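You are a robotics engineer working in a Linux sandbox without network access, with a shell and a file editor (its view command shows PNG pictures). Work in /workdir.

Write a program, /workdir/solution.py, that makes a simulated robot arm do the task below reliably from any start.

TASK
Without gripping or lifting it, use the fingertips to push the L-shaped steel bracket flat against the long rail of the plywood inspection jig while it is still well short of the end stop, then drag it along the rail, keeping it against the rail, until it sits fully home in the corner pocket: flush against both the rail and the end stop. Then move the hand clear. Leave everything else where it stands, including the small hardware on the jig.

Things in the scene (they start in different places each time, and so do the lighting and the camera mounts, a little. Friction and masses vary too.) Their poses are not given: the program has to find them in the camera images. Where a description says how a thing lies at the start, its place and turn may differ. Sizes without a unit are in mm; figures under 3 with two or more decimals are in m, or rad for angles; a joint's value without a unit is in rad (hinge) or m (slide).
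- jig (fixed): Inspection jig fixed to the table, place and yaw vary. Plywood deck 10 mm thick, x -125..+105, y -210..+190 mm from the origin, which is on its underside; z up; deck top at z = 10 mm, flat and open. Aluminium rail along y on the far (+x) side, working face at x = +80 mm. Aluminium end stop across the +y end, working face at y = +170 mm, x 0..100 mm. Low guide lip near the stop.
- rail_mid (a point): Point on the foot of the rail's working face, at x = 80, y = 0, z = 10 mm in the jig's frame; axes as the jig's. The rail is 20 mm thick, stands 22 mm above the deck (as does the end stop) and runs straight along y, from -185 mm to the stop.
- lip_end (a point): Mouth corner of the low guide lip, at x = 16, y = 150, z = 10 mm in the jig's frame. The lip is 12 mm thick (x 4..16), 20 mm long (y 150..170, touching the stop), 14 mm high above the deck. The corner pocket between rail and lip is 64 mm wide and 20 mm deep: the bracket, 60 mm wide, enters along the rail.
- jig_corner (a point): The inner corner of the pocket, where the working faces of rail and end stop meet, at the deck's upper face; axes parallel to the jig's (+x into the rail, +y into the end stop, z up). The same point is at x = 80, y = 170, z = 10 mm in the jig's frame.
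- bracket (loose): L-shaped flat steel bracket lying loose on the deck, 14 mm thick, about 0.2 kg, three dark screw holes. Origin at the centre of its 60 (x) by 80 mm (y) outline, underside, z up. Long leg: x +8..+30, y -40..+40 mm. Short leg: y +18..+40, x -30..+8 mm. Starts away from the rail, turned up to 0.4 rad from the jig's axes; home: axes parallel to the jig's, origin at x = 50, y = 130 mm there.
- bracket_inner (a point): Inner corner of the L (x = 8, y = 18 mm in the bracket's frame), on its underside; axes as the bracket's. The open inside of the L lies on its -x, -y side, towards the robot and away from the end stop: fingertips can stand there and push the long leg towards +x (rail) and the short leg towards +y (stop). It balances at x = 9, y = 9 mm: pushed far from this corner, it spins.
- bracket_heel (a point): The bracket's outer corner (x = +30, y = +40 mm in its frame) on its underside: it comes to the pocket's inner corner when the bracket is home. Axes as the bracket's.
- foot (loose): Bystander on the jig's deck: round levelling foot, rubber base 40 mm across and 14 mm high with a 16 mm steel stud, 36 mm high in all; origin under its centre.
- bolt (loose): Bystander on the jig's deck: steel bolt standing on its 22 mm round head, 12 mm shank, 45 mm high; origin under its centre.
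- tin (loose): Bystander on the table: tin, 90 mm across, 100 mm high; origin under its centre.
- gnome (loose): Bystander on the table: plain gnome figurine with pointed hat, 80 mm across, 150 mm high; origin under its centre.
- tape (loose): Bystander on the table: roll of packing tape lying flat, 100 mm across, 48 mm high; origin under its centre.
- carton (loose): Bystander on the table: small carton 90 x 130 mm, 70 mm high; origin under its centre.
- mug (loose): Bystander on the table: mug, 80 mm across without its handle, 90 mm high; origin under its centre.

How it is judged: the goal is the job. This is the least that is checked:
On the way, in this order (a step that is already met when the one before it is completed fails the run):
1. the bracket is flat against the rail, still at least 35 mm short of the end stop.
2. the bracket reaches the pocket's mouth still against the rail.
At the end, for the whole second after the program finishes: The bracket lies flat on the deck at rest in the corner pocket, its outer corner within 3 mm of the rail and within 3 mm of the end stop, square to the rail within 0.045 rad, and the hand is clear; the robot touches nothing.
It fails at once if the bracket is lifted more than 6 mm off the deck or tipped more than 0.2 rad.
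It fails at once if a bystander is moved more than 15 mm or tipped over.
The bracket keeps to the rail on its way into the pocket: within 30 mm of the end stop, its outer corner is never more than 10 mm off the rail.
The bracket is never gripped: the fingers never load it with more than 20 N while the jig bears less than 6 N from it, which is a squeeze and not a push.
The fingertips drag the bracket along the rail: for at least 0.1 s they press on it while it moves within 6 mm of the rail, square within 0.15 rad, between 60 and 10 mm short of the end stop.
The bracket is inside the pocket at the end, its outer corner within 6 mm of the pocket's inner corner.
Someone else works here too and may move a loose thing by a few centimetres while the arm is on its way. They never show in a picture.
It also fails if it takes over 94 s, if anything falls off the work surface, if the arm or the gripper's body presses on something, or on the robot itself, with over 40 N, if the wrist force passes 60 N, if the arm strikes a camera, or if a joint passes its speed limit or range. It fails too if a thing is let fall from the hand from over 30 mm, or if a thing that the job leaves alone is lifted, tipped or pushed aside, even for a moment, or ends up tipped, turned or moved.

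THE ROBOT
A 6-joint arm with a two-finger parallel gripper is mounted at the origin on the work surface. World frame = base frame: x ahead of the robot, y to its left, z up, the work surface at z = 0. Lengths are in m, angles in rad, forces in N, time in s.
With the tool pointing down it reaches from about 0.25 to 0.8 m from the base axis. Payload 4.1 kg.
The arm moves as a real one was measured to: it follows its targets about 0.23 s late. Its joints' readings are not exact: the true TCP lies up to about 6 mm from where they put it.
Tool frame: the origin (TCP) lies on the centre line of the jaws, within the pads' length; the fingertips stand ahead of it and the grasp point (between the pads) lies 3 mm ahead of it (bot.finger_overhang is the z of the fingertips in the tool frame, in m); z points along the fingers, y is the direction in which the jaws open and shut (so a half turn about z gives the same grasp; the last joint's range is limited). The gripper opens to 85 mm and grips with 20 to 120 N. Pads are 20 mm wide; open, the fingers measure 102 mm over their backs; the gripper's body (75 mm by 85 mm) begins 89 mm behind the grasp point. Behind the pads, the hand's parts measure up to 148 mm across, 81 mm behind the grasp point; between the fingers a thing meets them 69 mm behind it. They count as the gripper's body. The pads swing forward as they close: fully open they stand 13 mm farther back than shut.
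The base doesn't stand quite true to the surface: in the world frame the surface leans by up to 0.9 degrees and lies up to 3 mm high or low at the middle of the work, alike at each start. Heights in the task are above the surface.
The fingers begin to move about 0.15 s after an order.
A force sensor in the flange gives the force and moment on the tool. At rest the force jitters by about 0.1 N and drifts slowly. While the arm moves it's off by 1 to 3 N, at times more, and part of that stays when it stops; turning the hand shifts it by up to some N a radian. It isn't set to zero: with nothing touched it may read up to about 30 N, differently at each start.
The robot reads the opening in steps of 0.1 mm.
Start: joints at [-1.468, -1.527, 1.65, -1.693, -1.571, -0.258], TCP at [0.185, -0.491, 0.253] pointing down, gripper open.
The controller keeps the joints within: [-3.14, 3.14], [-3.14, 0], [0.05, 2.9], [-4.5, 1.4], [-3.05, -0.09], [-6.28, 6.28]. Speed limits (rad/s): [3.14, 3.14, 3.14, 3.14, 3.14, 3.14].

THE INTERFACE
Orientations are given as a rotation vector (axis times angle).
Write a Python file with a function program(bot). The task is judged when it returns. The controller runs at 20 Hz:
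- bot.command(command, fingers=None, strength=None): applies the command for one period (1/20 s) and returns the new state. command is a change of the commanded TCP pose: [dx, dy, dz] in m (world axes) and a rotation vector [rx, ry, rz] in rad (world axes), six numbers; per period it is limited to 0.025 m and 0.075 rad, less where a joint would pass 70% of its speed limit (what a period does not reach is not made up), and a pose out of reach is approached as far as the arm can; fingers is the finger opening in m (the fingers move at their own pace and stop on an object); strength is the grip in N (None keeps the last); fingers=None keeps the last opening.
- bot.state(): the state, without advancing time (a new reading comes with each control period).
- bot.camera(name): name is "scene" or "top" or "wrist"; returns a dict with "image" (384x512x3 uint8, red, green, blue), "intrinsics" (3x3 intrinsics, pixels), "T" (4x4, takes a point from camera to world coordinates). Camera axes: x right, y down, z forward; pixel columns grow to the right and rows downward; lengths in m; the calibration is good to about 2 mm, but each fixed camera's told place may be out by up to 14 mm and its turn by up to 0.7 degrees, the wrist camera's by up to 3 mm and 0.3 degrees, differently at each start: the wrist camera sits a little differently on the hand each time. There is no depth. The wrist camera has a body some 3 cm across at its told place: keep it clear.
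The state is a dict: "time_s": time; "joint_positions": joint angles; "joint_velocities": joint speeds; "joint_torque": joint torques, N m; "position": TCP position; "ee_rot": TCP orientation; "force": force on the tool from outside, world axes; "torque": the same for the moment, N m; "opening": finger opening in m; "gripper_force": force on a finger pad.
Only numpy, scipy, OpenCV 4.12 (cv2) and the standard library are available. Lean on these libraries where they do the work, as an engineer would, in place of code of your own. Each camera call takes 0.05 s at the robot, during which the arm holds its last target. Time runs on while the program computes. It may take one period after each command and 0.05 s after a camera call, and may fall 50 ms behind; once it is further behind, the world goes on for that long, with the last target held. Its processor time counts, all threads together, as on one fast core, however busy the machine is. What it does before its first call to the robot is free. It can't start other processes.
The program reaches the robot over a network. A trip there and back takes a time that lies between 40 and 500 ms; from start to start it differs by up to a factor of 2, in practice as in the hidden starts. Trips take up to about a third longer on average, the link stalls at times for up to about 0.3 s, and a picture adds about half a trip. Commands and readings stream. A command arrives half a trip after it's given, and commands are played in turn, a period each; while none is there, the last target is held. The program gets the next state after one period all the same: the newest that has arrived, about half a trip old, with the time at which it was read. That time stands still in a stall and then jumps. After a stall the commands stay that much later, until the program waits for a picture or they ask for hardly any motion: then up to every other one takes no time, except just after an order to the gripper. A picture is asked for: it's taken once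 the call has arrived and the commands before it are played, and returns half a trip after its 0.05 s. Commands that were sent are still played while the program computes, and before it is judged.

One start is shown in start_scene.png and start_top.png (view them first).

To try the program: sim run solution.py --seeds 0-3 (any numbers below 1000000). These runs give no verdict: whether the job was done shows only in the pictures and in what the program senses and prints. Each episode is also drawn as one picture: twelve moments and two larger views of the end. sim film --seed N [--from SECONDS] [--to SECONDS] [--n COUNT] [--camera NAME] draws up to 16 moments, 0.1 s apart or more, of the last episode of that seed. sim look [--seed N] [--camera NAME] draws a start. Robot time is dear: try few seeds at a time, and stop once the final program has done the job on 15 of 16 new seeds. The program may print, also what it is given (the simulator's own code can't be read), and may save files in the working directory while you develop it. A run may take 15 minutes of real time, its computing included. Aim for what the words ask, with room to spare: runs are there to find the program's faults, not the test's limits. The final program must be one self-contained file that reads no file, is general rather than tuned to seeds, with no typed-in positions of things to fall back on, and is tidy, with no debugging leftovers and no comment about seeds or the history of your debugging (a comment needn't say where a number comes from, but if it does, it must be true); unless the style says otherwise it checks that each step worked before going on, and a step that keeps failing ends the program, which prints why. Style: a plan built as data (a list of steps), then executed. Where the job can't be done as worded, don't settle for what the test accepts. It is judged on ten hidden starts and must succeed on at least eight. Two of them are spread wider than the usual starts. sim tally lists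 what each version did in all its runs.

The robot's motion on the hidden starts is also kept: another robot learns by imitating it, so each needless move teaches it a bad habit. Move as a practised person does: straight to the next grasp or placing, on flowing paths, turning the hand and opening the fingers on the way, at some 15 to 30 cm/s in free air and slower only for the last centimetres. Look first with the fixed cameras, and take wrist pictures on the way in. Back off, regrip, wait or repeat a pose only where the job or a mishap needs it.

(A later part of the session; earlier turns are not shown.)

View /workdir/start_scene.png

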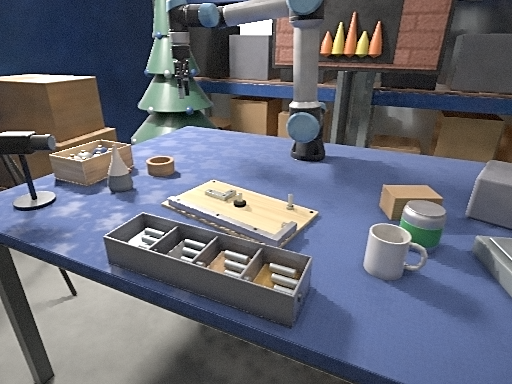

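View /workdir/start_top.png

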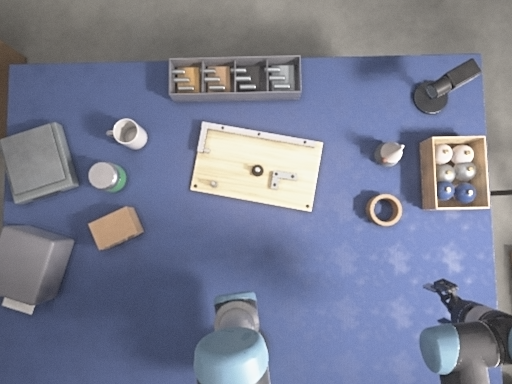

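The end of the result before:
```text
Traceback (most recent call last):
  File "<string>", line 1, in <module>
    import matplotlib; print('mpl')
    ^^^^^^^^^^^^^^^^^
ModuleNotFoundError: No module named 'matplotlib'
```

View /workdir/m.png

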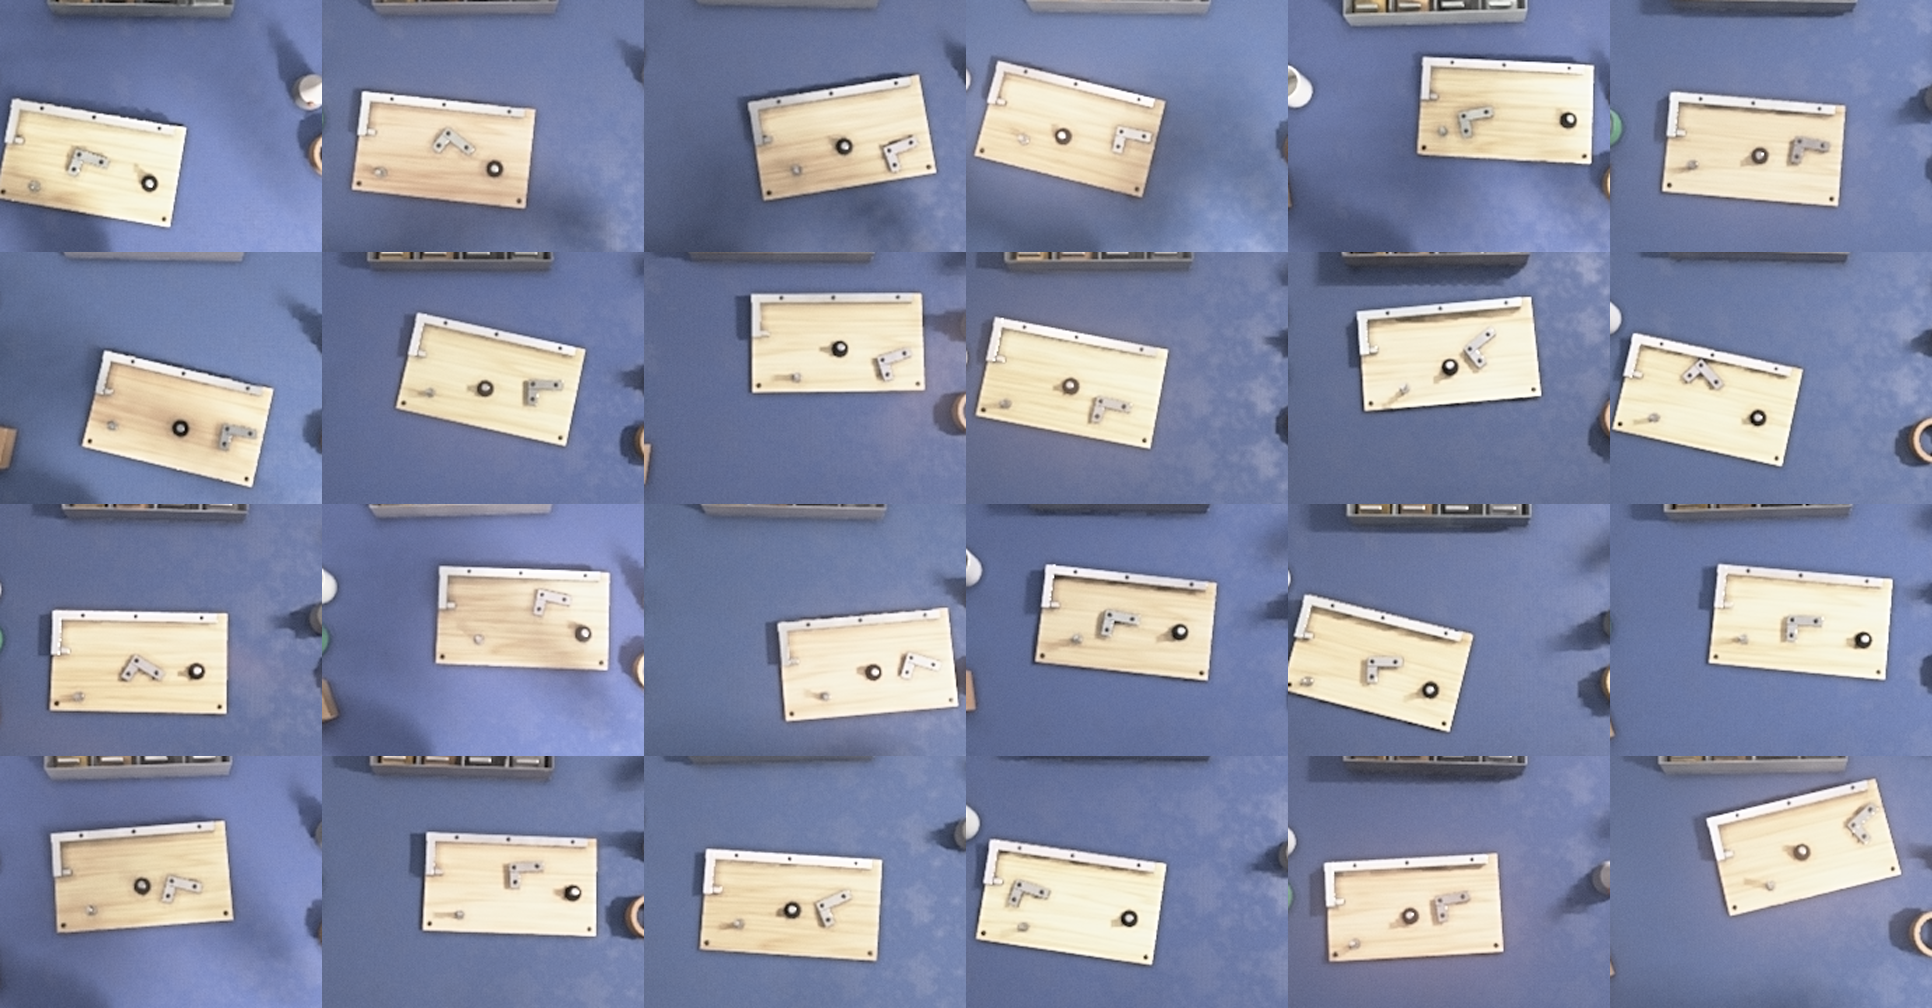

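```bash
cd /workdir; ls . tops; cat > v0.py <<'E'
import numpy as np, cv2
from scipy.spatial.transform import Rotation
def pose(x,y,z,yaw):
    T=np.eye(4); T[:3,:3]=Rotation.from_euler('z',yaw).as_matrix(); T[:3,3]=x,y,z; return T
def rectify(cam,F,z,x0,y0,nx,ny,res):
    M=np.linalg.inv(cam['T'])@F
    H=cam['intrinsics']@M[:3]@np.array([[res,0,x0],[0,res,y0],[0,0,z],[0,0,1]])
    return cv2.warpPerspective(cam['image'],H,(nx,ny),flags=cv2.INTER_LINEAR|cv2.WARP_INVERSE_MAP)
def find_jig(cam):
    res=.004;x0,y0=.2,-.5
    im=rectify(cam,np.eye(4),.01,x0,y0,175,250,res).astype(np.float32)
    m=((im[...,0]>.88*im[...,2])&(im[...,0]>110)).astype(np.uint8)
    cs,_=cv2.findContours(cv2.morphologyEx(m,cv2.MORPH_OPEN,np.ones((3,3))),cv2.RETR_EXTERNAL,cv2.CHAIN_APPROX_NONE)
    c=max(cs,key=cv2.contourArea)
    (cx,cy),(w,h),a=cv2.minAreaRect(c)
    a=np.radians((a+45)%90-45)
    return pose(x0+cx*res,y0+cy*res,0,a)@pose(.01,.01,0,0),(w*res,h*res)
E
python3 -c "
from v0 import *
import pickle,glob
d=pickle.load(open(glob.glob('data/p0*')[0],'rb'));c=d['top']
o=[]
for i in range(36):
    c['image']=cv2.imread(f'tops/{i}.png')[...,::-1].copy()
    J,s=find_jig(c);print(i,J[:2,3].round(3),np.round(s,3))
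    im=rectify(c,J,.024,-.14,-.22,130,215,.002)
    for y in(-.185,0,.135,.17): cv2.line(im,(0,int((y+.22)/.002)),(130,int((y+.22)/.002)),(255,0,0))
    o.append(im[::-1,:,::-1])
cv2.imwrite('m.png',np.vstack([np.hstack(o[i:i+12]) for i in range(0,36,12)]))
"
```

View /workdir/m.png

```text
.:
data
m.png
pics
probe0.py
start_scene.png
start_top.png
tops

tops:
0.png
1.png
10.png
11.png
12.png
13.png
14.png
15.png
16.png
17.png
18.png
19.png
2.png
20.png
21.png
22.png
23.png
24.png
25.png
26.png
27.png
28.png
29.png
3.png
30.png
31.png
32.png
33.png
34.png
35.png
4.png
5.png
6.png
7.png
8.png
9.png
0 [ 0.6   -0.075] [0.411 0.236]
1 [ 0.622 -0.017] [0.232 0.399]
2 [0.584 0.045] [0.404 0.23 ]
3 [ 0.599 -0.031] [0.232 0.401]
4 [ 0.55  -0.097] [0.399 0.231]
5 [ 0.528 -0.07 ] [0.401 0.233]
6 [0.462 0.064] [0.408 0.233]
7 [ 0.597 -0.071] [0.405 0.233]
8 [0.534 0.084] [0.234 0.408]
9 [ 0.607 -0.016] [0.233 0.4  ]
10 [ 0.605 -0.061] [0.402 0.231]
11 [ 0.503 -0.03 ] [0.399 0.23 ]
12 [0.478 0.141] [0.408 0.233]
13 [0.506 0.071] [0.406 0.232]
14 [ 0.528 -0.102] [0.235 0.403]
15 [0.554 0.112] [0.406 0.236]
16 [ 0.593 -0.151] [0.399 0.232]
17 [0.507 0.021] [0.408 0.234]
18 [ 0.467 -0.059] [0.401 0.232]
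19 [ 0.557 -0.039] [0.403 0.232]
20 [ 0.636 -0.096] [0.404 0.236]
21 [0.551 0.105] [0.417 0.24 ]
22 [ 0.614 -0.018] [0.237 0.41 ]
23 [0.513 0.125] [0.403 0.23 ]
24 [0.486 0.03 ] [0.41  0.233]
25 [ 0.584 -0.111] [0.397 0.233]
26 [ 0.475 -0.16 ] [0.234 0.398]
27 [ 0.576 -0.018] [0.402 0.229]
28 [0.488 0.144] [0.403 0.232]
29 [ 0.577 -0.089] [0.407 0.236]
30 [0.569 0.027] [0.236 0.407]
31 [ 0.552 -0.083] [0.397 0.23 ]
32 [0.507 0.013] [0.409 0.236]
33 [0.516 0.109] [0.413 0.237]
34 [0.497 0.062] [0.241 0.408]
35 [ 0.633 -0.095] [0.248 0.415]
```

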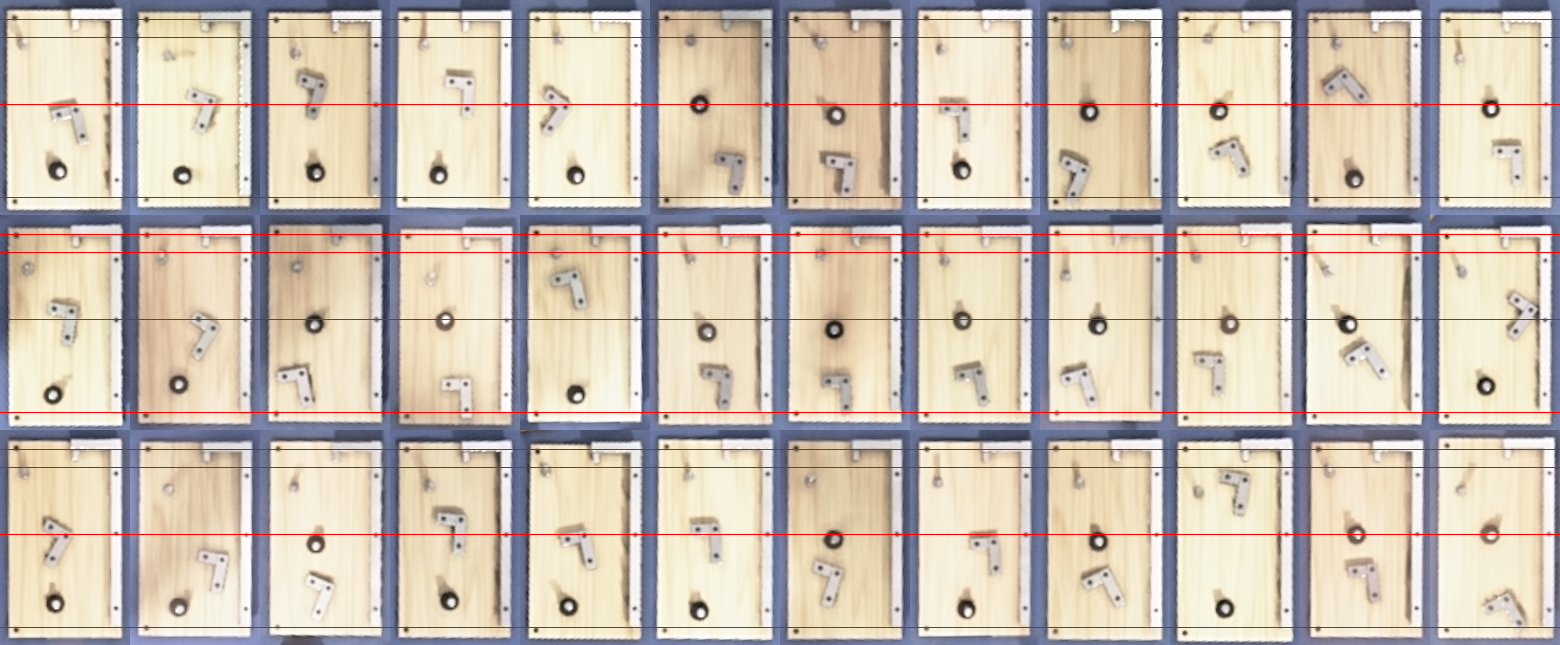

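```bash
cd /workdir; cat v0.py > probe1.py; cat >> probe1.py <<'E'
import pickle, itertools
def find_br(cam,J):
    res=.002
    g=cv2.cvtColor(rectify(cam,J,.024,-.125,-.21,103,190,res),cv2.COLOR_RGB2GRAY).astype(np.float32)
    b=cv2.morphologyEx(g,cv2.MORPH_BLACKHAT,cv2.getStructuringElement(cv2.MORPH_ELLIPSE,(7,7)))
    b=cv2.GaussianBlur(b,(0,0),1)
    best=(0,)
    for th in np.arange(-.8,.81,.05):
        P=np.array([[19,29],[19,-23],[-16,29]])/2@pose(0,0,0,th)[:2,:2].T
        s=np.min([cv2.warpAffine(b,np.array([[1,0,-p[0]],[0,1,-p[1]]]),b.shape[::-1]) for p in P],0)
        _,v,_,l=cv2.minMaxLoc(s)
        if v>best[0]: best=(v,-.125+l[0]*res,-.21+l[1]*res,th)
    return best[1:]
class Arm:
    def __init__(s,bot):
        s.bot=bot; st=bot.state(); s.p=st['position'].copy(); s.R=Rotation.from_rotvec(st['ee_rot']); s.log=[]
    def to(s,p,R,f=None):
        st=s.bot.command(np.r_[p-s.p,(R*s.R.inv()).as_rotvec()],fingers=f); s.p=np.array(p); s.R=R
        s.log.append((s.p,st)); return st
    def move(s,p,yaw,T,f=None):
        R1=Rotation.from_euler('xz',[np.pi,yaw]); p0,R0=s.p,s.R; w=(R1*R0.inv()).as_rotvec(); n=int(T*20)
        for i in range(1,n+1):
            u=i/n;u=u*u*(3-2*u); s.to(p0+u*(p-p0),Rotation.from_rotvec(u*w)*R0,f)
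    def wait(s,n):
        for i in range(n): s.to(s.p,s.R)
def program(bot):
    top=bot.camera('top'); J,_=find_jig(top); b=find_br(top,J); print(b)
    B=J@pose(b[0],b[1],.01,b[2]); yaw=np.arctan2(B[1,0],B[0,0]); jy=np.arctan2(J[1,0],J[0,0])
    a=Arm(bot); pics=[]
    def pic(): pics.append((bot.camera('wrist'),bot.state(),a.p))
    pic()
    a.move((B@[-.01,.003,.022+.13,1])[:3],yaw,2.8,0.); pic(); a.wait(10); pic()
    a.move((B@[-.01,.003,.022+.05,1])[:3],yaw,.8); pic(); a.wait(10); pic()
    a.move((J@[.047,b[1],.032+.05,1])[:3],jy,.8); a.wait(10); pic()
    a.move((J@[.047,.14,.032+.03,1])[:3],jy,1.2); a.wait(10); pic()
    a.move((J@[.0,.05,.032+.15,1])[:3],jy,1.2); a.wait(10); pic()
    pickle.dump(dict(top=top,J=J,b=b,pics=pics,log=a.log),open('data/p1_%d.pkl'%int(J[0,3]*1000),'wb'))
E
sim run probe1.py --seeds 5-6; sim run probe1.py --seeds 22; ls data
python3 -c "
import pickle,glob,cv2,numpy as np
o=[]
for f in sorted(glob.glob('data/p1*')):
    d=pickle.load(open(f,'rb')); o.append(np.hstack([d['pics'][i][0]['image'][...,::-1] for i in (1,3,6,7)]))
cv2.imwrite('m.png',np.vstack(o))"
```

View /workdir/m.png

```text
seed 5: ran (16.02 s)
  peaks (forces smoothed over 0.04 s; joint_speed as a share of its limit): {'wrist_N': 0.99, 'joint_speed': 0.18}
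  printed:
    (0.015000000000000013, -0.13999999999999999, np.float64(-0.14999999999999947))
seed 6: ran (14.81 s)
  peaks (forces smoothed over 0.04 s; joint_speed as a share of its limit): {'wrist_N': 1.0, 'joint_speed': 0.22}
  printed:
    (-0.022999999999999993, -0.146, np.float64(-0.14999999999999947))
seed 5 drawn, picture: /workdir/pics/film_3_5.png
seed 6 drawn, picture: /workdir/pics/film_3_6.png
2 run
seed 22: ran (13.86 s)
  peaks (forces smoothed over 0.04 s; joint_speed as a share of its limit): {'wrist_N': 0.8, 'joint_speed': 0.29}
  printed:
    (-0.0050000000000000044, -0.09399999999999999, np.float64(0.6000000000000012))
seed 22 drawn, picture: /workdir/pics/film_4_22.png
1 run
p0_77403971.pkl
p1_454.pkl
p1_512.pkl
p1_600.pkl
```

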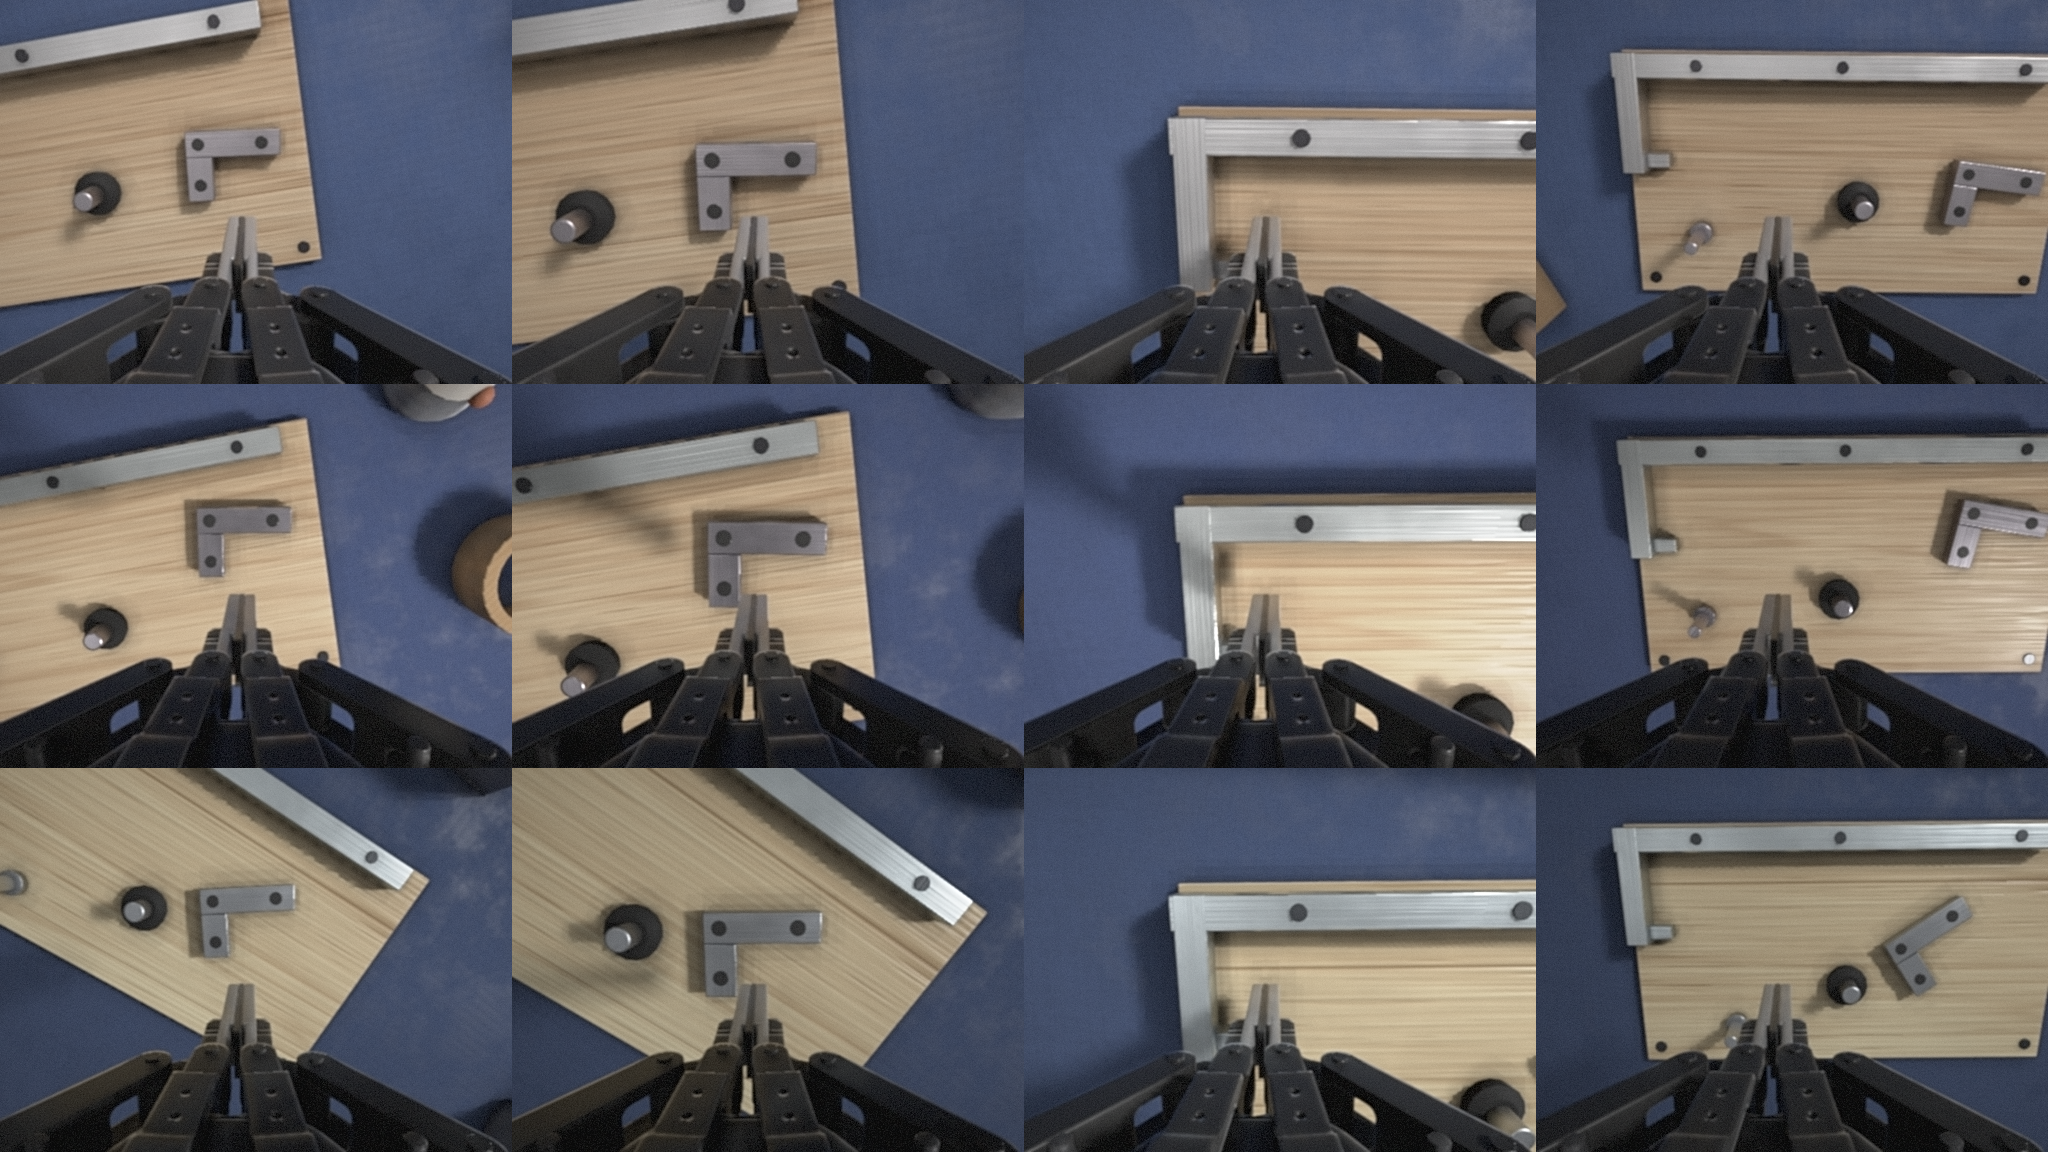

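```bash
cd /workdir; python3 -c "
import pickle,glob,cv2,numpy as np
np.set_printoptions(precision=4,suppress=True)
from scipy.spatial.transform import Rotation as R
o=[]
for f in sorted(glob.glob('data/p1*')):
    d=pickle.load(open(f,'rb')); im=d['pics'][4][0]['image'][0:260,130:400].astype(np.float32)
    ch=(im[...,0]-im[...,2])/(im[...,0]+im[...,2]+10)
    o.append(np.vstack([im[...,::-1],np.dstack([128+400*ch]*3)]))
    for c,s,p in d['pics']:
        H=np.eye(4);H[:3,:3]=R.from_rotvec(s['ee_rot']).as_matrix();H[:3,3]=s['position'];X=np.linalg.inv(H)@c['T']
        print(s['time_s'],X[:3,3],R.from_matrix(X[:3,:3]).as_rotvec(),s['position']-p,s['force'])
    print(c['intrinsics'])
cv2.imwrite('m.png',cv2.resize(np.clip(np.hstack(o),0,255).astype(np.uint8),None,fx=2.4,fy=2.4,interpolation=cv2.INTER_CUBIC))"
```

View /workdir/m.png

```text
0.7167 [ 0.0711  0.0065 -0.1676] [-0.1882 -0.1871  1.5638] [-0.  0. -0.] [-9.4205 23.912   2.7435]
4.15 [ 0.0686  0.0161 -0.1693] [-0.1869 -0.1893  1.5821] [-0.0011 -0.0021  0.0005] [-14.1132  23.1647   2.3532]
5.05 [ 0.0711  0.0065 -0.1676] [-0.1882 -0.1871  1.5638] [ 0. -0.  0.] [-14.8202  22.8974   2.6477]
6.3083 [ 0.0713  0.0066 -0.1788] [-0.188  -0.1869  1.5638] [ 0.0001 -0.      0.0056] [-14.704   23.2728   2.5544]
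7.2917 [ 0.0711  0.0065 -0.1676] [-0.1882 -0.1871  1.5638] [0. 0. 0.] [-14.5864  23.3423   2.9864]
9.0417 [ 0.0707  0.0066 -0.1676] [-0.1881 -0.1872  1.5645] [-0.0001  0.     -0.    ] [-15.1301  22.9219   2.8052]
11.225 [ 0.0711  0.007  -0.1676] [-0.1882 -0.1871  1.5637] [ 0.     -0.0002  0.    ] [-15.1998  22.3051   2.7779]
13.3917 [ 0.0713  0.0062 -0.1672] [-0.1881 -0.187   1.5638] [ 0.0001  0.0001 -0.0001] [-14.8565  22.8508   2.0886]
[[358.4028   0.     251.9514]
 [  0.     358.4028 187.5791]
 [  0.       0.       1.    ]]
1.0333 [ 0.0711  0.0065 -0.1676] [-0.1882 -0.1871  1.5638] [ 0. -0.  0.] [  3.8492 -21.2302  -3.9217]
4.45 [ 0.0668  0.0146 -0.1694] [-0.1869 -0.1891  1.5812] [-0.0015 -0.0014  0.0004] [  2.3771 -22.9823  -3.4835]
5.5917 [ 0.0711  0.0065 -0.1676] [-0.1882 -0.1871  1.5638] [-0. -0.  0.] [  2.0132 -23.8302  -3.6926]
7.0417 [ 0.0713  0.0066 -0.1818] [-0.1881 -0.187   1.5638] [-0.      0.      0.0023] [  2.2568 -23.2694  -4.0808]
8.1 [ 0.0711  0.0065 -0.1676] [-0.1882 -0.1871  1.5638] [-0. -0.  0.] [  2.1432 -23.5482  -3.9736]
10.0167 [ 0.0709  0.0066 -0.1676] [-0.1881 -0.1872  1.5645] [-0.  0.  0.] [  1.8302 -23.7537  -4.0049]
12.2667 [ 0.0712  0.0074 -0.1677] [-0.1882 -0.1871  1.5637] [-0.     -0.0002  0.    ] [  2.33   -24.1995  -3.8003]
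14.55 [ 0.0712  0.0063 -0.1674] [-0.1881 -0.1871  1.5639] [ 0.      0.     -0.0001] [  2.1827 -23.7172  -4.2776]
[[358.4028   0.     251.9514]
 [  0.     358.4028 187.5791]
 [  0.       0.       1.    ]]
0.6333 [ 0.0711  0.0065 -0.1676] [-0.1882 -0.1871  1.5638] [0. 0. 0.] [ -7.7985 -19.3956 -33.7678]
3.7667 [ 0.0638  0.0092 -0.1688] [-0.1865 -0.19    1.5874] [-0.0043 -0.0043  0.001 ] [ -4.1165 -19.461  -34.1289]
4.6583 [ 0.0711  0.0065 -0.1676] [-0.1882 -0.1871  1.5638] [ 0. -0.  0.] [ -4.507  -19.8547 -33.467 ]
5.9917 [ 0.0712  0.0067 -0.1784] [-0.1882 -0.1868  1.5638] [ 0.    -0.     0.006] [ -4.7797 -19.6788 -33.6051]
6.8083 [ 0.0711  0.0065 -0.1676] [-0.1882 -0.1871  1.5638] [ 0. -0.  0.] [ -4.4452 -19.5807 -32.9029]
8.4417 [ 0.0708  0.0063 -0.1676] [-0.1884 -0.1866  1.5599] [-0.0002 -0.     -0.    ] [ -5.8267 -20.1993 -34.0196]
10.45 [ 0.0711  0.0068 -0.1676] [-0.1882 -0.1871  1.5638] [ 0.     -0.0001  0.    ] [ -5.401  -20.6869 -33.6151]
12.425 [ 0.0712  0.0064 -0.1675] [-0.1882 -0.1871  1.5638] [ 0.0001  0.0001 -0.0001] [ -5.507  -20.0151 -34.0293]
[[358.4028   0.     251.9514]
 [  0.     358.4028 187.5791]
 [  0.       0.       1.    ]]
```

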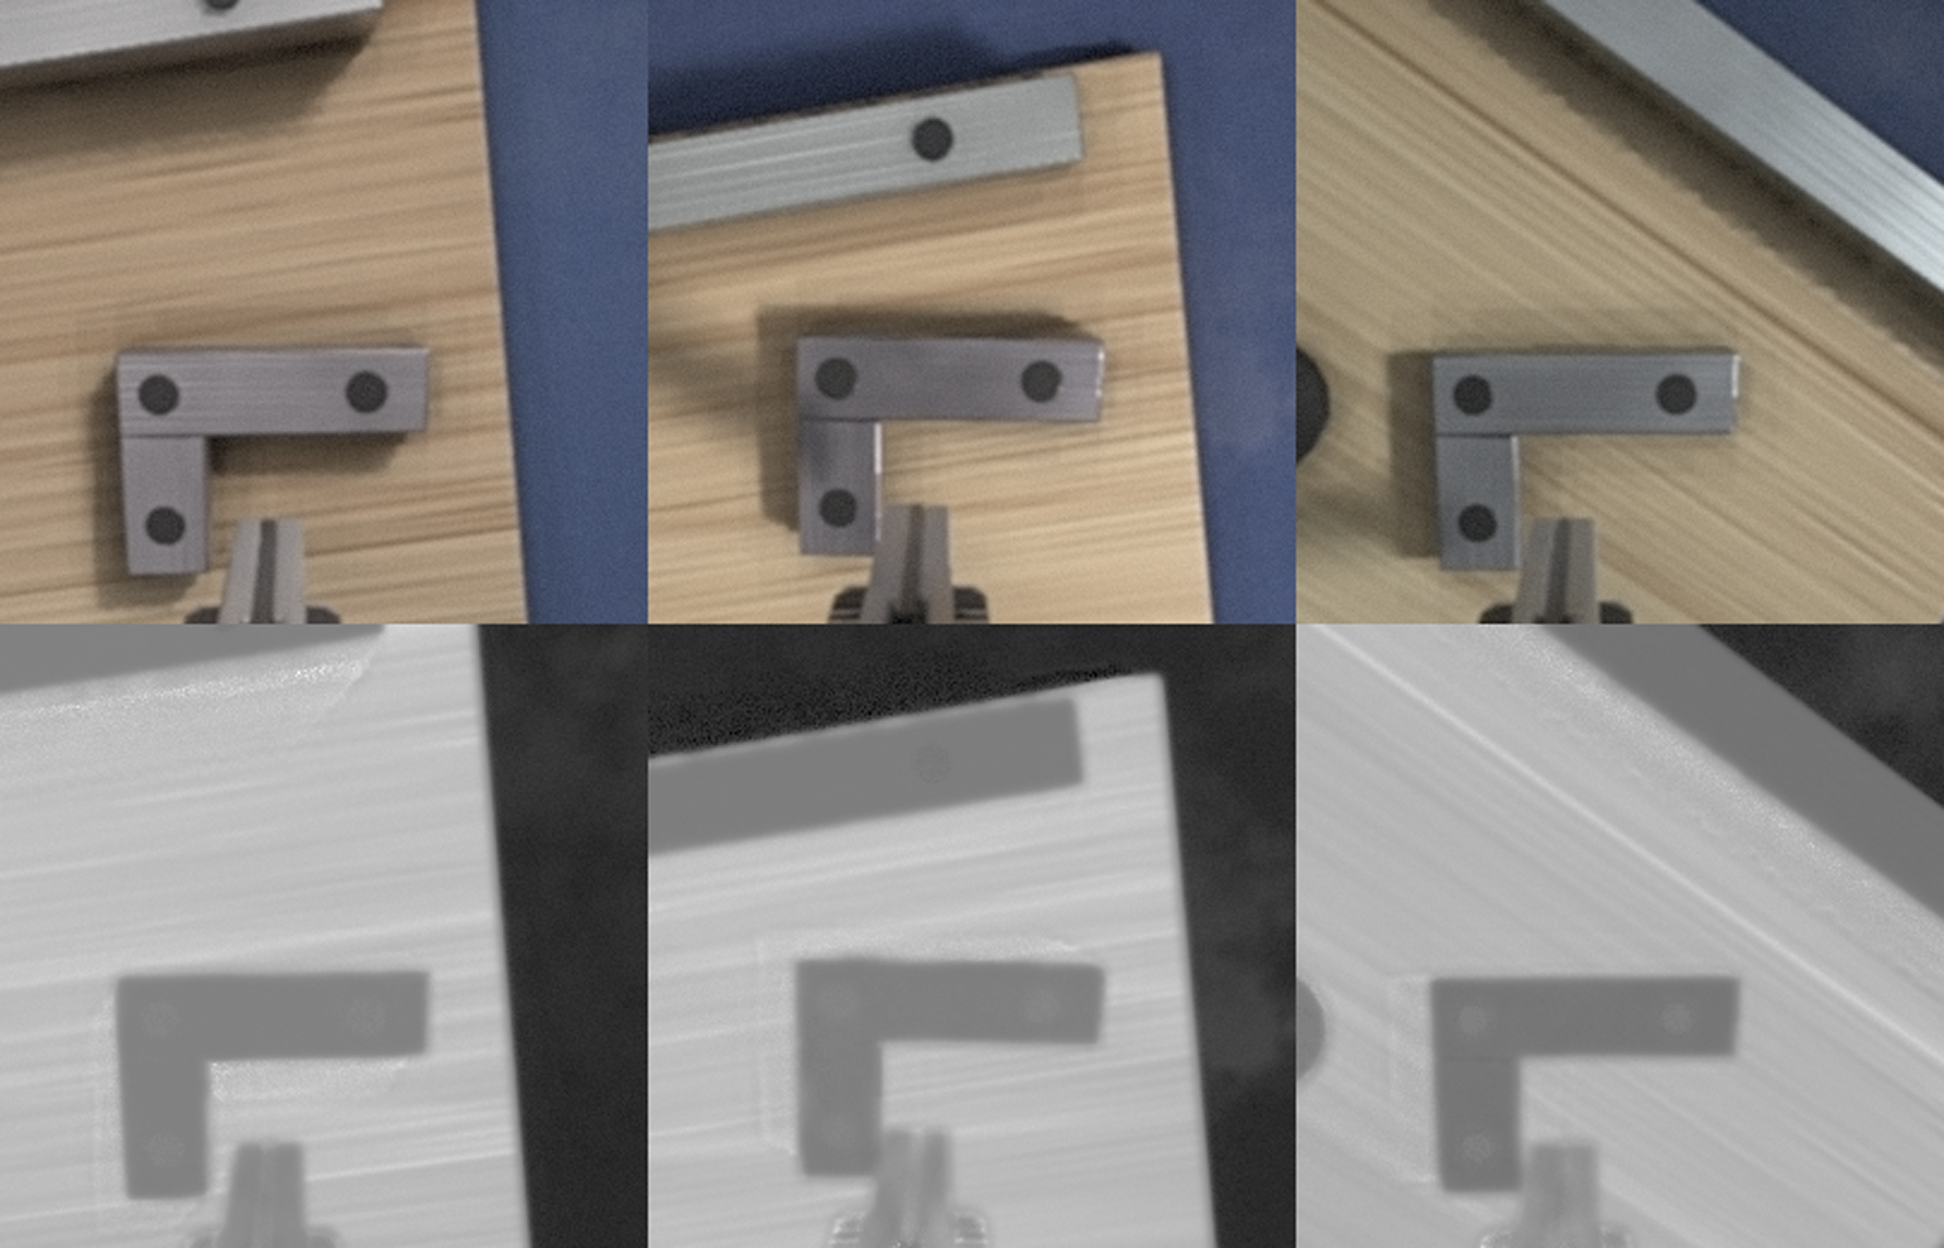

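```bash
cd /workdir; cat > vis.py <<'E'
import numpy as np, cv2
from scipy.ndimage import map_coordinates
from scipy.optimize import least_squares
from scipy.spatial.transform import Rotation
MM=1e-3
def pose(x=0,y=0,z=0,yaw=0):
    T=np.eye(4); T[:3,:3]=Rotation.from_euler('z',yaw).as_matrix(); T[:3,3]=x,y,z; return T
def nudge(d):
    T=np.eye(4); T[:3,:3]=cv2.Rodrigues(np.array(d[3:6]))[0]; T[:3,3]=d[:3]; return T
def apply(T,p): return np.asarray(p)@T[:3,:3].T+T[:3,3]
# walls: start, end (material on the left), z low, z high, sign of warmth step outward
JW=[((-125,190),(-125,-210),0,10,-1),((-125,-210),(105,-210),0,10,-1),((-15,190),(-125,190),0,10,-1),
    ((80,165),(80,-185),10,32,1),((80,-185),(100,-185),10,32,1),((20,170),(76,170),10,32,1)]
L=[(8,-40),(30,-40),(30,40),(-30,40),(-30,18),(8,18)]
BW=[(L[i],L[(i+1)%6],0,14,1) for i in range(6)]
HAND=np.array([(0,335),(140,272),(192,272),(192,240),(216,236),(219,202),(265,202),(268,236),(286,240),(286,272),(335,272),(512,345),(512,384),(0,384)])
class View:
    def __init__(s,c,wrist=True):
        s.K=c['intrinsics'];s.T=c['T'];s.im=c['image'];f=c['image'].astype(np.float32)
        s.diff=f[...,0]-f[...,2]; s.warm=s.diff/(f[...,0]+f[...,2]+10); s.grey=f.mean(2)
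        s.free=np.zeros(s.grey.shape,np.uint8); s.free[4:-4,4:-4]=1
        if wrist: cv2.fillPoly(s.free,[HAND],0)
        s.k=np.zeros(4)
    def proj(s,F,p):
        q=apply(np.linalg.inv(s.T)@F,p); q=q[...,:2]/q[...,2:]
        r2=(q**2).sum(-1,keepdims=True)
        return q*(1+s.k[0]*r2)*s.K[0,0]*(1+s.k[1])+s.K[:2,2]+s.k[2:]
    def at(s,a,uv): return map_coordinates(a,[uv[...,1],uv[...,0]],order=1,output=np.float32)
    def edges(s,F,walls,reach,sp):
        eye=apply(np.linalg.inv(F),s.T[:3,3]);P=[];N=[];S=[];I=[]
        for k,(a,b,lo,hi,sg) in enumerate(walls):
            a=np.array(a)*MM;b=np.array(b)*MM;l=np.linalg.norm(b-a);t=(b-a)/l;n=np.array([t[1],-t[0]])
            z=(lo if (eye[:2]-a)@n>0 else hi)*MM
            for d in np.linspace(.004,l-.004,max(3,int(l/sp))): P.append([*(a+t*d),z]);N.append([*t,0]);S.append(sg);I.append(k)
        P,N,S,I=map(np.array,(P,N,S,I));uv=s.proj(F,P);t=s.proj(F,P+N*MM)-uv;t/=np.linalg.norm(t,axis=1)[:,None];n=np.c_[-t[:,1],t[:,0]]
        o=np.arange(-reach-3,reach+3.1,.5);line=uv[:,None]+o[None,:,None]*n[:,None]
        w=s.at(s.warm,line);fr=s.at(s.free,line)>.99
        g=(w[:,8:-4]-w[:,4:-8])*S[:,None]*fr[:,12:]*fr[:,:-12];j=g.argmax(1);r=np.arange(len(j))
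        ok=(g[r,j]>.03)&((w[r,j+12]-w[r,j])*S>.07)
        d=s.at(s.diff,line[r[:,None],j[:,None]+np.arange(13)])
        al=np.clip((d-d[:,:1])/(d[:,-1:]-d[:,:1]+1e-6),0,1)
        off=o[j+6]+(6.5-al.sum(1))*.5
        return P[ok],(uv+off[:,None]*n)[ok],n[ok],I[ok]
    def dots(s,F,P,reach=6):
        out=[];idx=[]
        for i,p in enumerate(P):
            uv=s.proj(F,p);r=np.linalg.norm(s.proj(F,p+[0,.005,0])-uv);h=int(r+reach)
            u,v=np.round(uv).astype(int)
            if not(h<=u<512-h and h<=v<384-h) or not s.free[v-h:v+h+1,u-h:u+h+1].all(): continue
            g=cv2.resize(s.grey[v-h:v+h+1,u-h:u+h+1],None,fx=4,fy=4,interpolation=cv2.INTER_CUBIC)
            lo=np.median(s.grey[v-1:v+2,u-1:u+2]);hi=np.percentile(g,65)
            cs,_=cv2.findContours((g<(lo+hi)/2).astype(np.uint8),cv2.RETR_LIST,cv2.CHAIN_APPROX_NONE)
            for c in cs:
                m=cv2.moments(c);_,rr=cv2.minEnclosingCircle(c)
                if .7<rr/4/r<1.4 and m['m00']>.7*np.pi*rr*rr:
                    out.append([(m['m10']/m['m00']+.5)/4-.5+u-h,(m['m01']/m['m00']+.5)/4-.5+v-h]);idx.append(i);break
        return np.array(idx,int),np.array(out).reshape(-1,2)
    def plan(s,a,F,z,x0,y0,nx,ny,res):
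        H=s.K@(np.linalg.inv(s.T)@F)[:3]@np.array([[res,0,x0],[0,res,y0],[0,0,z],[0,0,1]])
        return cv2.warpPerspective(a,H,(nx,ny),flags=cv2.INTER_LINEAR|cv2.WARP_INVERSE_MAP)
E
cat > bundle.py <<'E'
from vis import *
import pickle,glob
np.set_printoptions(precision=2,suppress=True,linewidth=170)
JD=np.array([[90,120,32],[90,0,32],[90,-150,32],[-110,175,10],[-110,-195,10]])*MM
BD=np.array([[19,29,14],[19,-24,14],[-17,29,14]])*MM
obs=[];ims=[]
for si,f in enumerate(sorted(glob.glob('data/p1*'))):
    d=pickle.load(open(f,'rb'));J=d['J'];b=np.array(d['b'])
    for i in (2,1,3,4,5,6,7):
        v=View(d['pics'][i][0])
        for reach in (35,15,6,3):
            if reach>15 and i!=2: continue
            B=lambda b:pose(b[0],b[1],.01,b[2])
            e=v.edges(J,JW,reach,.008);eb=v.edges(J@B(b),BW,min(reach,8),.005)
            def res(x):
                F=J@nudge(x)
                return np.r_[((v.proj(F,e[0])-e[1])*e[2]).sum(1),((v.proj(F@B(b+x[6:]),eb[0])-eb[1])*eb[2]).sum(1)*(reach<30),x/np.array([.02,.02,.004,.005,.005,.03,.01,.01,.1])]
            x=least_squares(res,np.zeros(9),loss='soft_l1',f_scale=.5,x_scale=1e-3).x;J=J@nudge(x);b=b+x[6:]
        dj=v.dots(J,JD);db=v.dots(J@B(b),BD)
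        print(si,i,J[:3,3]*1e3,np.degrees(Rotation.from_matrix(J[:3,:3]).as_euler('zyx')),b*1e3,len(e[0]),len(eb[0]),dj[0],db[0],np.std(res(np.zeros(9))))
        obs.append((si,i,v,J,b,e,eb,dj,db))
def full(x,show=False):
    k=x[:4]*[1,1,100,100];jd=JD.copy();jd[:,:2]+=x[4:14].reshape(5,2);bd=BD.copy();bd[:,:2]+=x[14:20].reshape(3,2);jd[:,2]+=x[20];bd[:,2]+=x[21];R=[x[1:4]*[100,50,50]]
    for n,(si,i,v,J,b,e,eb,dj,db) in enumerate(obs):
        y=x[22+9*n:31+9*n];v.k=k;F=J@nudge(y);G=F@B(b+y[6:])
        r=[((v.proj(F,e[0])-e[1])*e[2]).sum(1),((v.proj(G,eb[0])-eb[1])*eb[2]).sum(1),3*(v.proj(F,jd[dj[0]])-dj[1]).ravel(),3*(v.proj(G,bd[db[0]])-db[1]).ravel(),y*10];R+=r
        if show: print(si,i,F[:3,3]*1e3,np.degrees(Rotation.from_matrix(F[:3,:3]).as_euler('zyx')),(b+y[6:])*1e3,np.array([np.median(r[0][e[3]==q]) if (e[3]==q).any() else 9 for q in range(6)]),np.array([np.median(r[1][eb[3]==q]) if (eb[3]==q).any() else 9 for q in range(6)]),np.abs(np.r_[r[2],r[3]]).max().round(2)/3)
    if show: print(k*[100,100,1,1],jd*1e3,bd*1e3)
    return np.concatenate(R)
x=least_squares(full,np.zeros(22+9*len(obs)),loss='soft_l1',f_scale=.3,x_scale=1e-3,max_nfev=25).x;full(x,True)
E
python3 bundle.py
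```

```text
0 2 [462.43  57.46  12.86] [-3.58  1.81  0.45] [ -25.42 -144.72 -123.21] 72 53 [1 2 4] [0 1] 0.49588441699693026
0 1 [462.6   57.38  13.41] [-3.6   2.12  0.31] [ -25.7  -145.04 -125.18] 70 54 [1 4] [0 1 2] 0.48465106644309874
0 3 [464.87  56.5    4.62] [-3.64  2.06  0.06] [ -29.07 -142.97 -126.83] 46 51 [] [0 1 2] 0.39273395574281766
0 4 [465.38  56.71   5.27] [-3.68  2.1  -0.08] [ -29.35 -143.41 -122.68] 44 48 [] [0 1 2] 0.4401110553530315
0 5 [458.98  58.1   11.01] [-3.57  2.   -0.22] [ -29.4  -143.84 -118.89] 38 0 [2] [] 0.26886028695372566
0 6 [460.92  63.49  10.95] [-3.4   2.02 -0.21] [ -29.4  -143.84 -118.89] 27 0 [0] [] 0.2955870289646544
0 7 [462.22  59.81   8.77] [-3.66  1.12 -0.33] [ -23.57 -152.58 -123.54] 75 41 [0 1 2 4] [0 2] 0.3740150240731845
1 2 [519.66 -75.13   2.21] [-6.31  1.04 -0.14] [  12.33 -139.97 -175.36] 60 54 [1 2] [0 1 2] 0.4115902290375239
1 1 [520.04 -75.47   0.57] [-6.35  1.39 -0.16] [  11.43 -139.38 -169.84] 61 54 [1 2] [0 1 2] 0.5022714042743801
1 3 [519.72 -74.69   0.34] [-6.38  1.61 -0.37] [  11.42 -139.74 -170.36] 52 51 [1 2] [0 1] 0.6069338272377909
1 4 [519.93 -74.86  -0.89] [-6.39  1.82 -0.6 ] [  10.7  -139.52 -173.69] 50 50 [2] [0 1] 0.7201660665085406
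1 5 [518.23 -73.09   3.74] [-6.23  1.74 -0.79] [  10.03 -140.68 -172.  ] 41 22 [2] [] 0.33010480012824184
1 6 [518.96 -66.99   3.68] [-6.38  1.72 -0.8 ] [  10.03 -140.68 -172.  ] 28 0 [0] [] 0.23315920024715353
1 7 [521.57 -69.27   6.05] [-6.41 -0.77 -2.09] [  12.47 -149.44 -170.02] 75 37 [0 1 2 4] [2] 0.6926751334575632
2 2 [607.58   0.67   7.07] [ 4.53  1.19 -0.31] [ -8.99 -94.56 602.08] 69 52 [2] [0 1] 0.6278714916473177
2 1 [608.05   1.14   8.4 ] [ 4.45  1.42 -0.27] [ -8.97 -94.85 596.73] 69 54 [2] [0 1 2] 0.5644656122849196
2 3 [608.53   0.33   6.08] [ 4.51  1.83 -0.06] [-10.72 -93.84 602.23] 51 50 [2] [0 1] 0.9208221410104366
2 4 [609.07  -0.3    5.99] [4.54 2.1  0.09] [-11.49 -93.2  608.13] 47 46 [2] [0 1] 0.9058503773638322
2 5 [605.36   3.81  13.67] [ 4.42  1.24 -0.06] [ -8.59 -97.3  570.83] 47 6 [2] [] 0.29318819474275754
2 6 [607.03   3.87  13.63] [ 4.53  1.27 -0.04] [ -8.59 -97.3  570.83] 27 0 [0] [] 0.25366461583794847
2 7 [606.99   2.31   2.37] [ 4.51  1.9  -0.73] [ -9.73 -97.91 588.07] 76 54 [0 1 2 4] [0 1 2] 0.9840956787922883
0 2 [463.08  56.74  10.33] [-3.62  2.04  0.22] [ -25.18 -144.73 -123.44] [-0.06 -0.13  9.    0.27  0.36  9.  ] [0.37 0.49 0.23 1.04 0.41 0.34] 3.5733333333333337
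0 1 [463.32  56.58  10.46] [-3.62  2.51  0.06] [ -25.67 -144.92 -124.93] [-0.34 -0.08  9.    0.22  0.13  9.  ] [ 0.82  0.28  0.34  1.14  0.79 -0.2 ] 4.12
0 3 [464.88  56.4    4.94] [-3.58  2.03 -0.12] [ -28.34 -143.67 -124.74] [ 9.   -0.01  9.   -0.03  9.    9.  ] [-0.28  0.32  0.03  0.95  0.77  0.82] 0.6566666666666666
0 4 [465.36  56.65   5.67] [-3.64  2.12 -0.2 ] [ -28.68 -144.09 -121.9 ] [ 9.   -0.04  9.    0.02  9.    9.  ] [-0.16  0.36  0.14  1.37  0.81  0.92] 0.49
0 5 [459.3   57.24   8.55] [-3.51  1.95 -0.18] [ -29.4  -143.84 -118.89] [ 9.   -0.03  9.   -0.09  0.24  9.  ] [9 9 9 9 9 9] 1.4766666666666666
0 6 [463.09  60.66  21.96] [-3.45  2.   -0.03] [ -29.4  -143.84 -118.89] [ 9.    9.    9.   -0.02  9.    0.02] [9 9 9 9 9 9] 0.006666666666666667
0 7 [463.07  58.5    8.24] [-3.63  0.51 -0.12] [ -23.47 -151.31 -122.02] [-0.1   0.98 -0.08 -0.07  9.    9.  ] [9.   0.07 0.12 1.75 9.   0.08] 0.89
1 2 [520.24 -74.92   5.46] [-6.28  1.29 -0.1 ] [  12.59 -141.26 -172.64] [ 9.   -0.08  9.   -0.09  1.29  9.  ] [0.74 0.42 0.01 1.41 0.1  1.1 ] 0.6133333333333334
1 1 [520.31 -75.19   4.77] [-6.27  1.18 -0.16] [  12.33 -140.98 -170.26] [ 9.   -0.12  9.    0.05  1.21  9.  ] [0.16 0.81 0.36 1.36 0.24 1.06] 0.8166666666666668
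1 3 [520.   -74.36   3.53] [-6.26  1.29 -0.15] [  11.75 -140.99 -167.99] [ 9.   -0.07  9.   -0.    1.27  9.  ] [0.14 0.64 0.18 2.17 0.92 1.79] 1.5666666666666667
1 4 [520.34 -74.68  -0.3 ] [-6.34  1.86 -0.97] [  11.08 -140.74 -170.45] [ 9.   -0.06  9.    0.02  0.88  9.  ] [-0.62  0.85 -0.04  1.39  0.9   1.85] 0.8166666666666668
1 5 [518.75 -73.9    2.02] [-6.21  1.63 -0.69] [   9.9  -140.24 -172.4 ] [ 9.    0.09  9.   -0.01  0.66  9.  ] [-0.45 -0.02 -0.01  9.    9.    9.  ] 1.7966666666666666
1 6 [521.36 -70.08  16.78] [-6.47  1.65 -0.69] [  10.03 -140.68 -172.  ] [ 9.    9.    9.   -0.01  9.   -0.02] [9 9 9 9 9 9] 0.3333333333333333
1 7 [522.04 -72.4    4.83] [-6.39 -0.08 -0.87] [  11.89 -147.35 -173.26] [-0.19  2.13 -0.13 -0.01  9.    6.33] [ 9.    0.19  0.18  0.33  9.   -0.09] 1.2033333333333334
2 2 [608.66   0.71   5.08] [ 4.48  1.3  -0.34] [ -8.73 -94.22 599.96] [-0.09 -0.05  9.    0.18  0.07  9.  ] [0.11 1.06 0.04 2.06 0.02 1.22] 1.8633333333333333
2 1 [609.1    1.07   6.41] [ 4.4   1.49 -0.24] [ -8.71 -94.5  595.44] [-0.08 -0.03  9.    0.33  0.04  9.  ] [ 0.44  1.05  0.02  1.74 -0.01  0.64] 2.6999999999999997
2 3 [609.47   0.31   4.41] [ 4.43  1.93 -0.02] [-10.6  -93.49 599.08] [-0.19 -0.04  9.    0.32 -0.09  9.  ] [0.27 1.19 0.1  2.45 0.07 2.16] 3.72
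2 4 [609.9    0.09   4.66] [4.44 2.03 0.09] [-11.38 -93.43 605.93] [-0.19 -0.    9.    0.25 -0.12  9.  ] [0.42 0.78 0.26 9.   0.42 2.55] 4.53
2 5 [606.14   3.78  12.8 ] [ 4.49  0.99 -0.04] [ -8.54 -97.57 570.76] [ 9.   -0.18  9.   -0.13  0.05  9.  ] [-0.01  0.06  9.    9.    9.    9.  ] 4.456666666666666
2 6 [608.56   2.6   18.18] [ 4.48  1.29 -0.  ] [ -8.59 -97.3  570.83] [ 9.    9.    9.   -0.03  9.    0.01] [9 9 9 9 9 9] 0.05666666666666667
2 7 [608.07   0.32   2.79] [ 4.48  1.28 -0.03] [ -8.39 -95.95 588.03] [-0.03  0.86 -0.1  -0.1   9.    9.  ] [ 1.5   2.05 -0.05  2.23  1.1   2.41] 2.8266666666666667
[ 0.75  0.32 -0.62  1.46] [[  88.98  119.49   31.41]
 [  88.36   -0.3    31.41]
 [  88.61 -149.36   31.41]
 [-110.    175.      9.41]
 [-110.32 -194.65    9.41]] [[ 18.34  30.07   5.54]
 [ 18.31 -24.69   5.54]
 [-17.57  30.03   5.54]]
```

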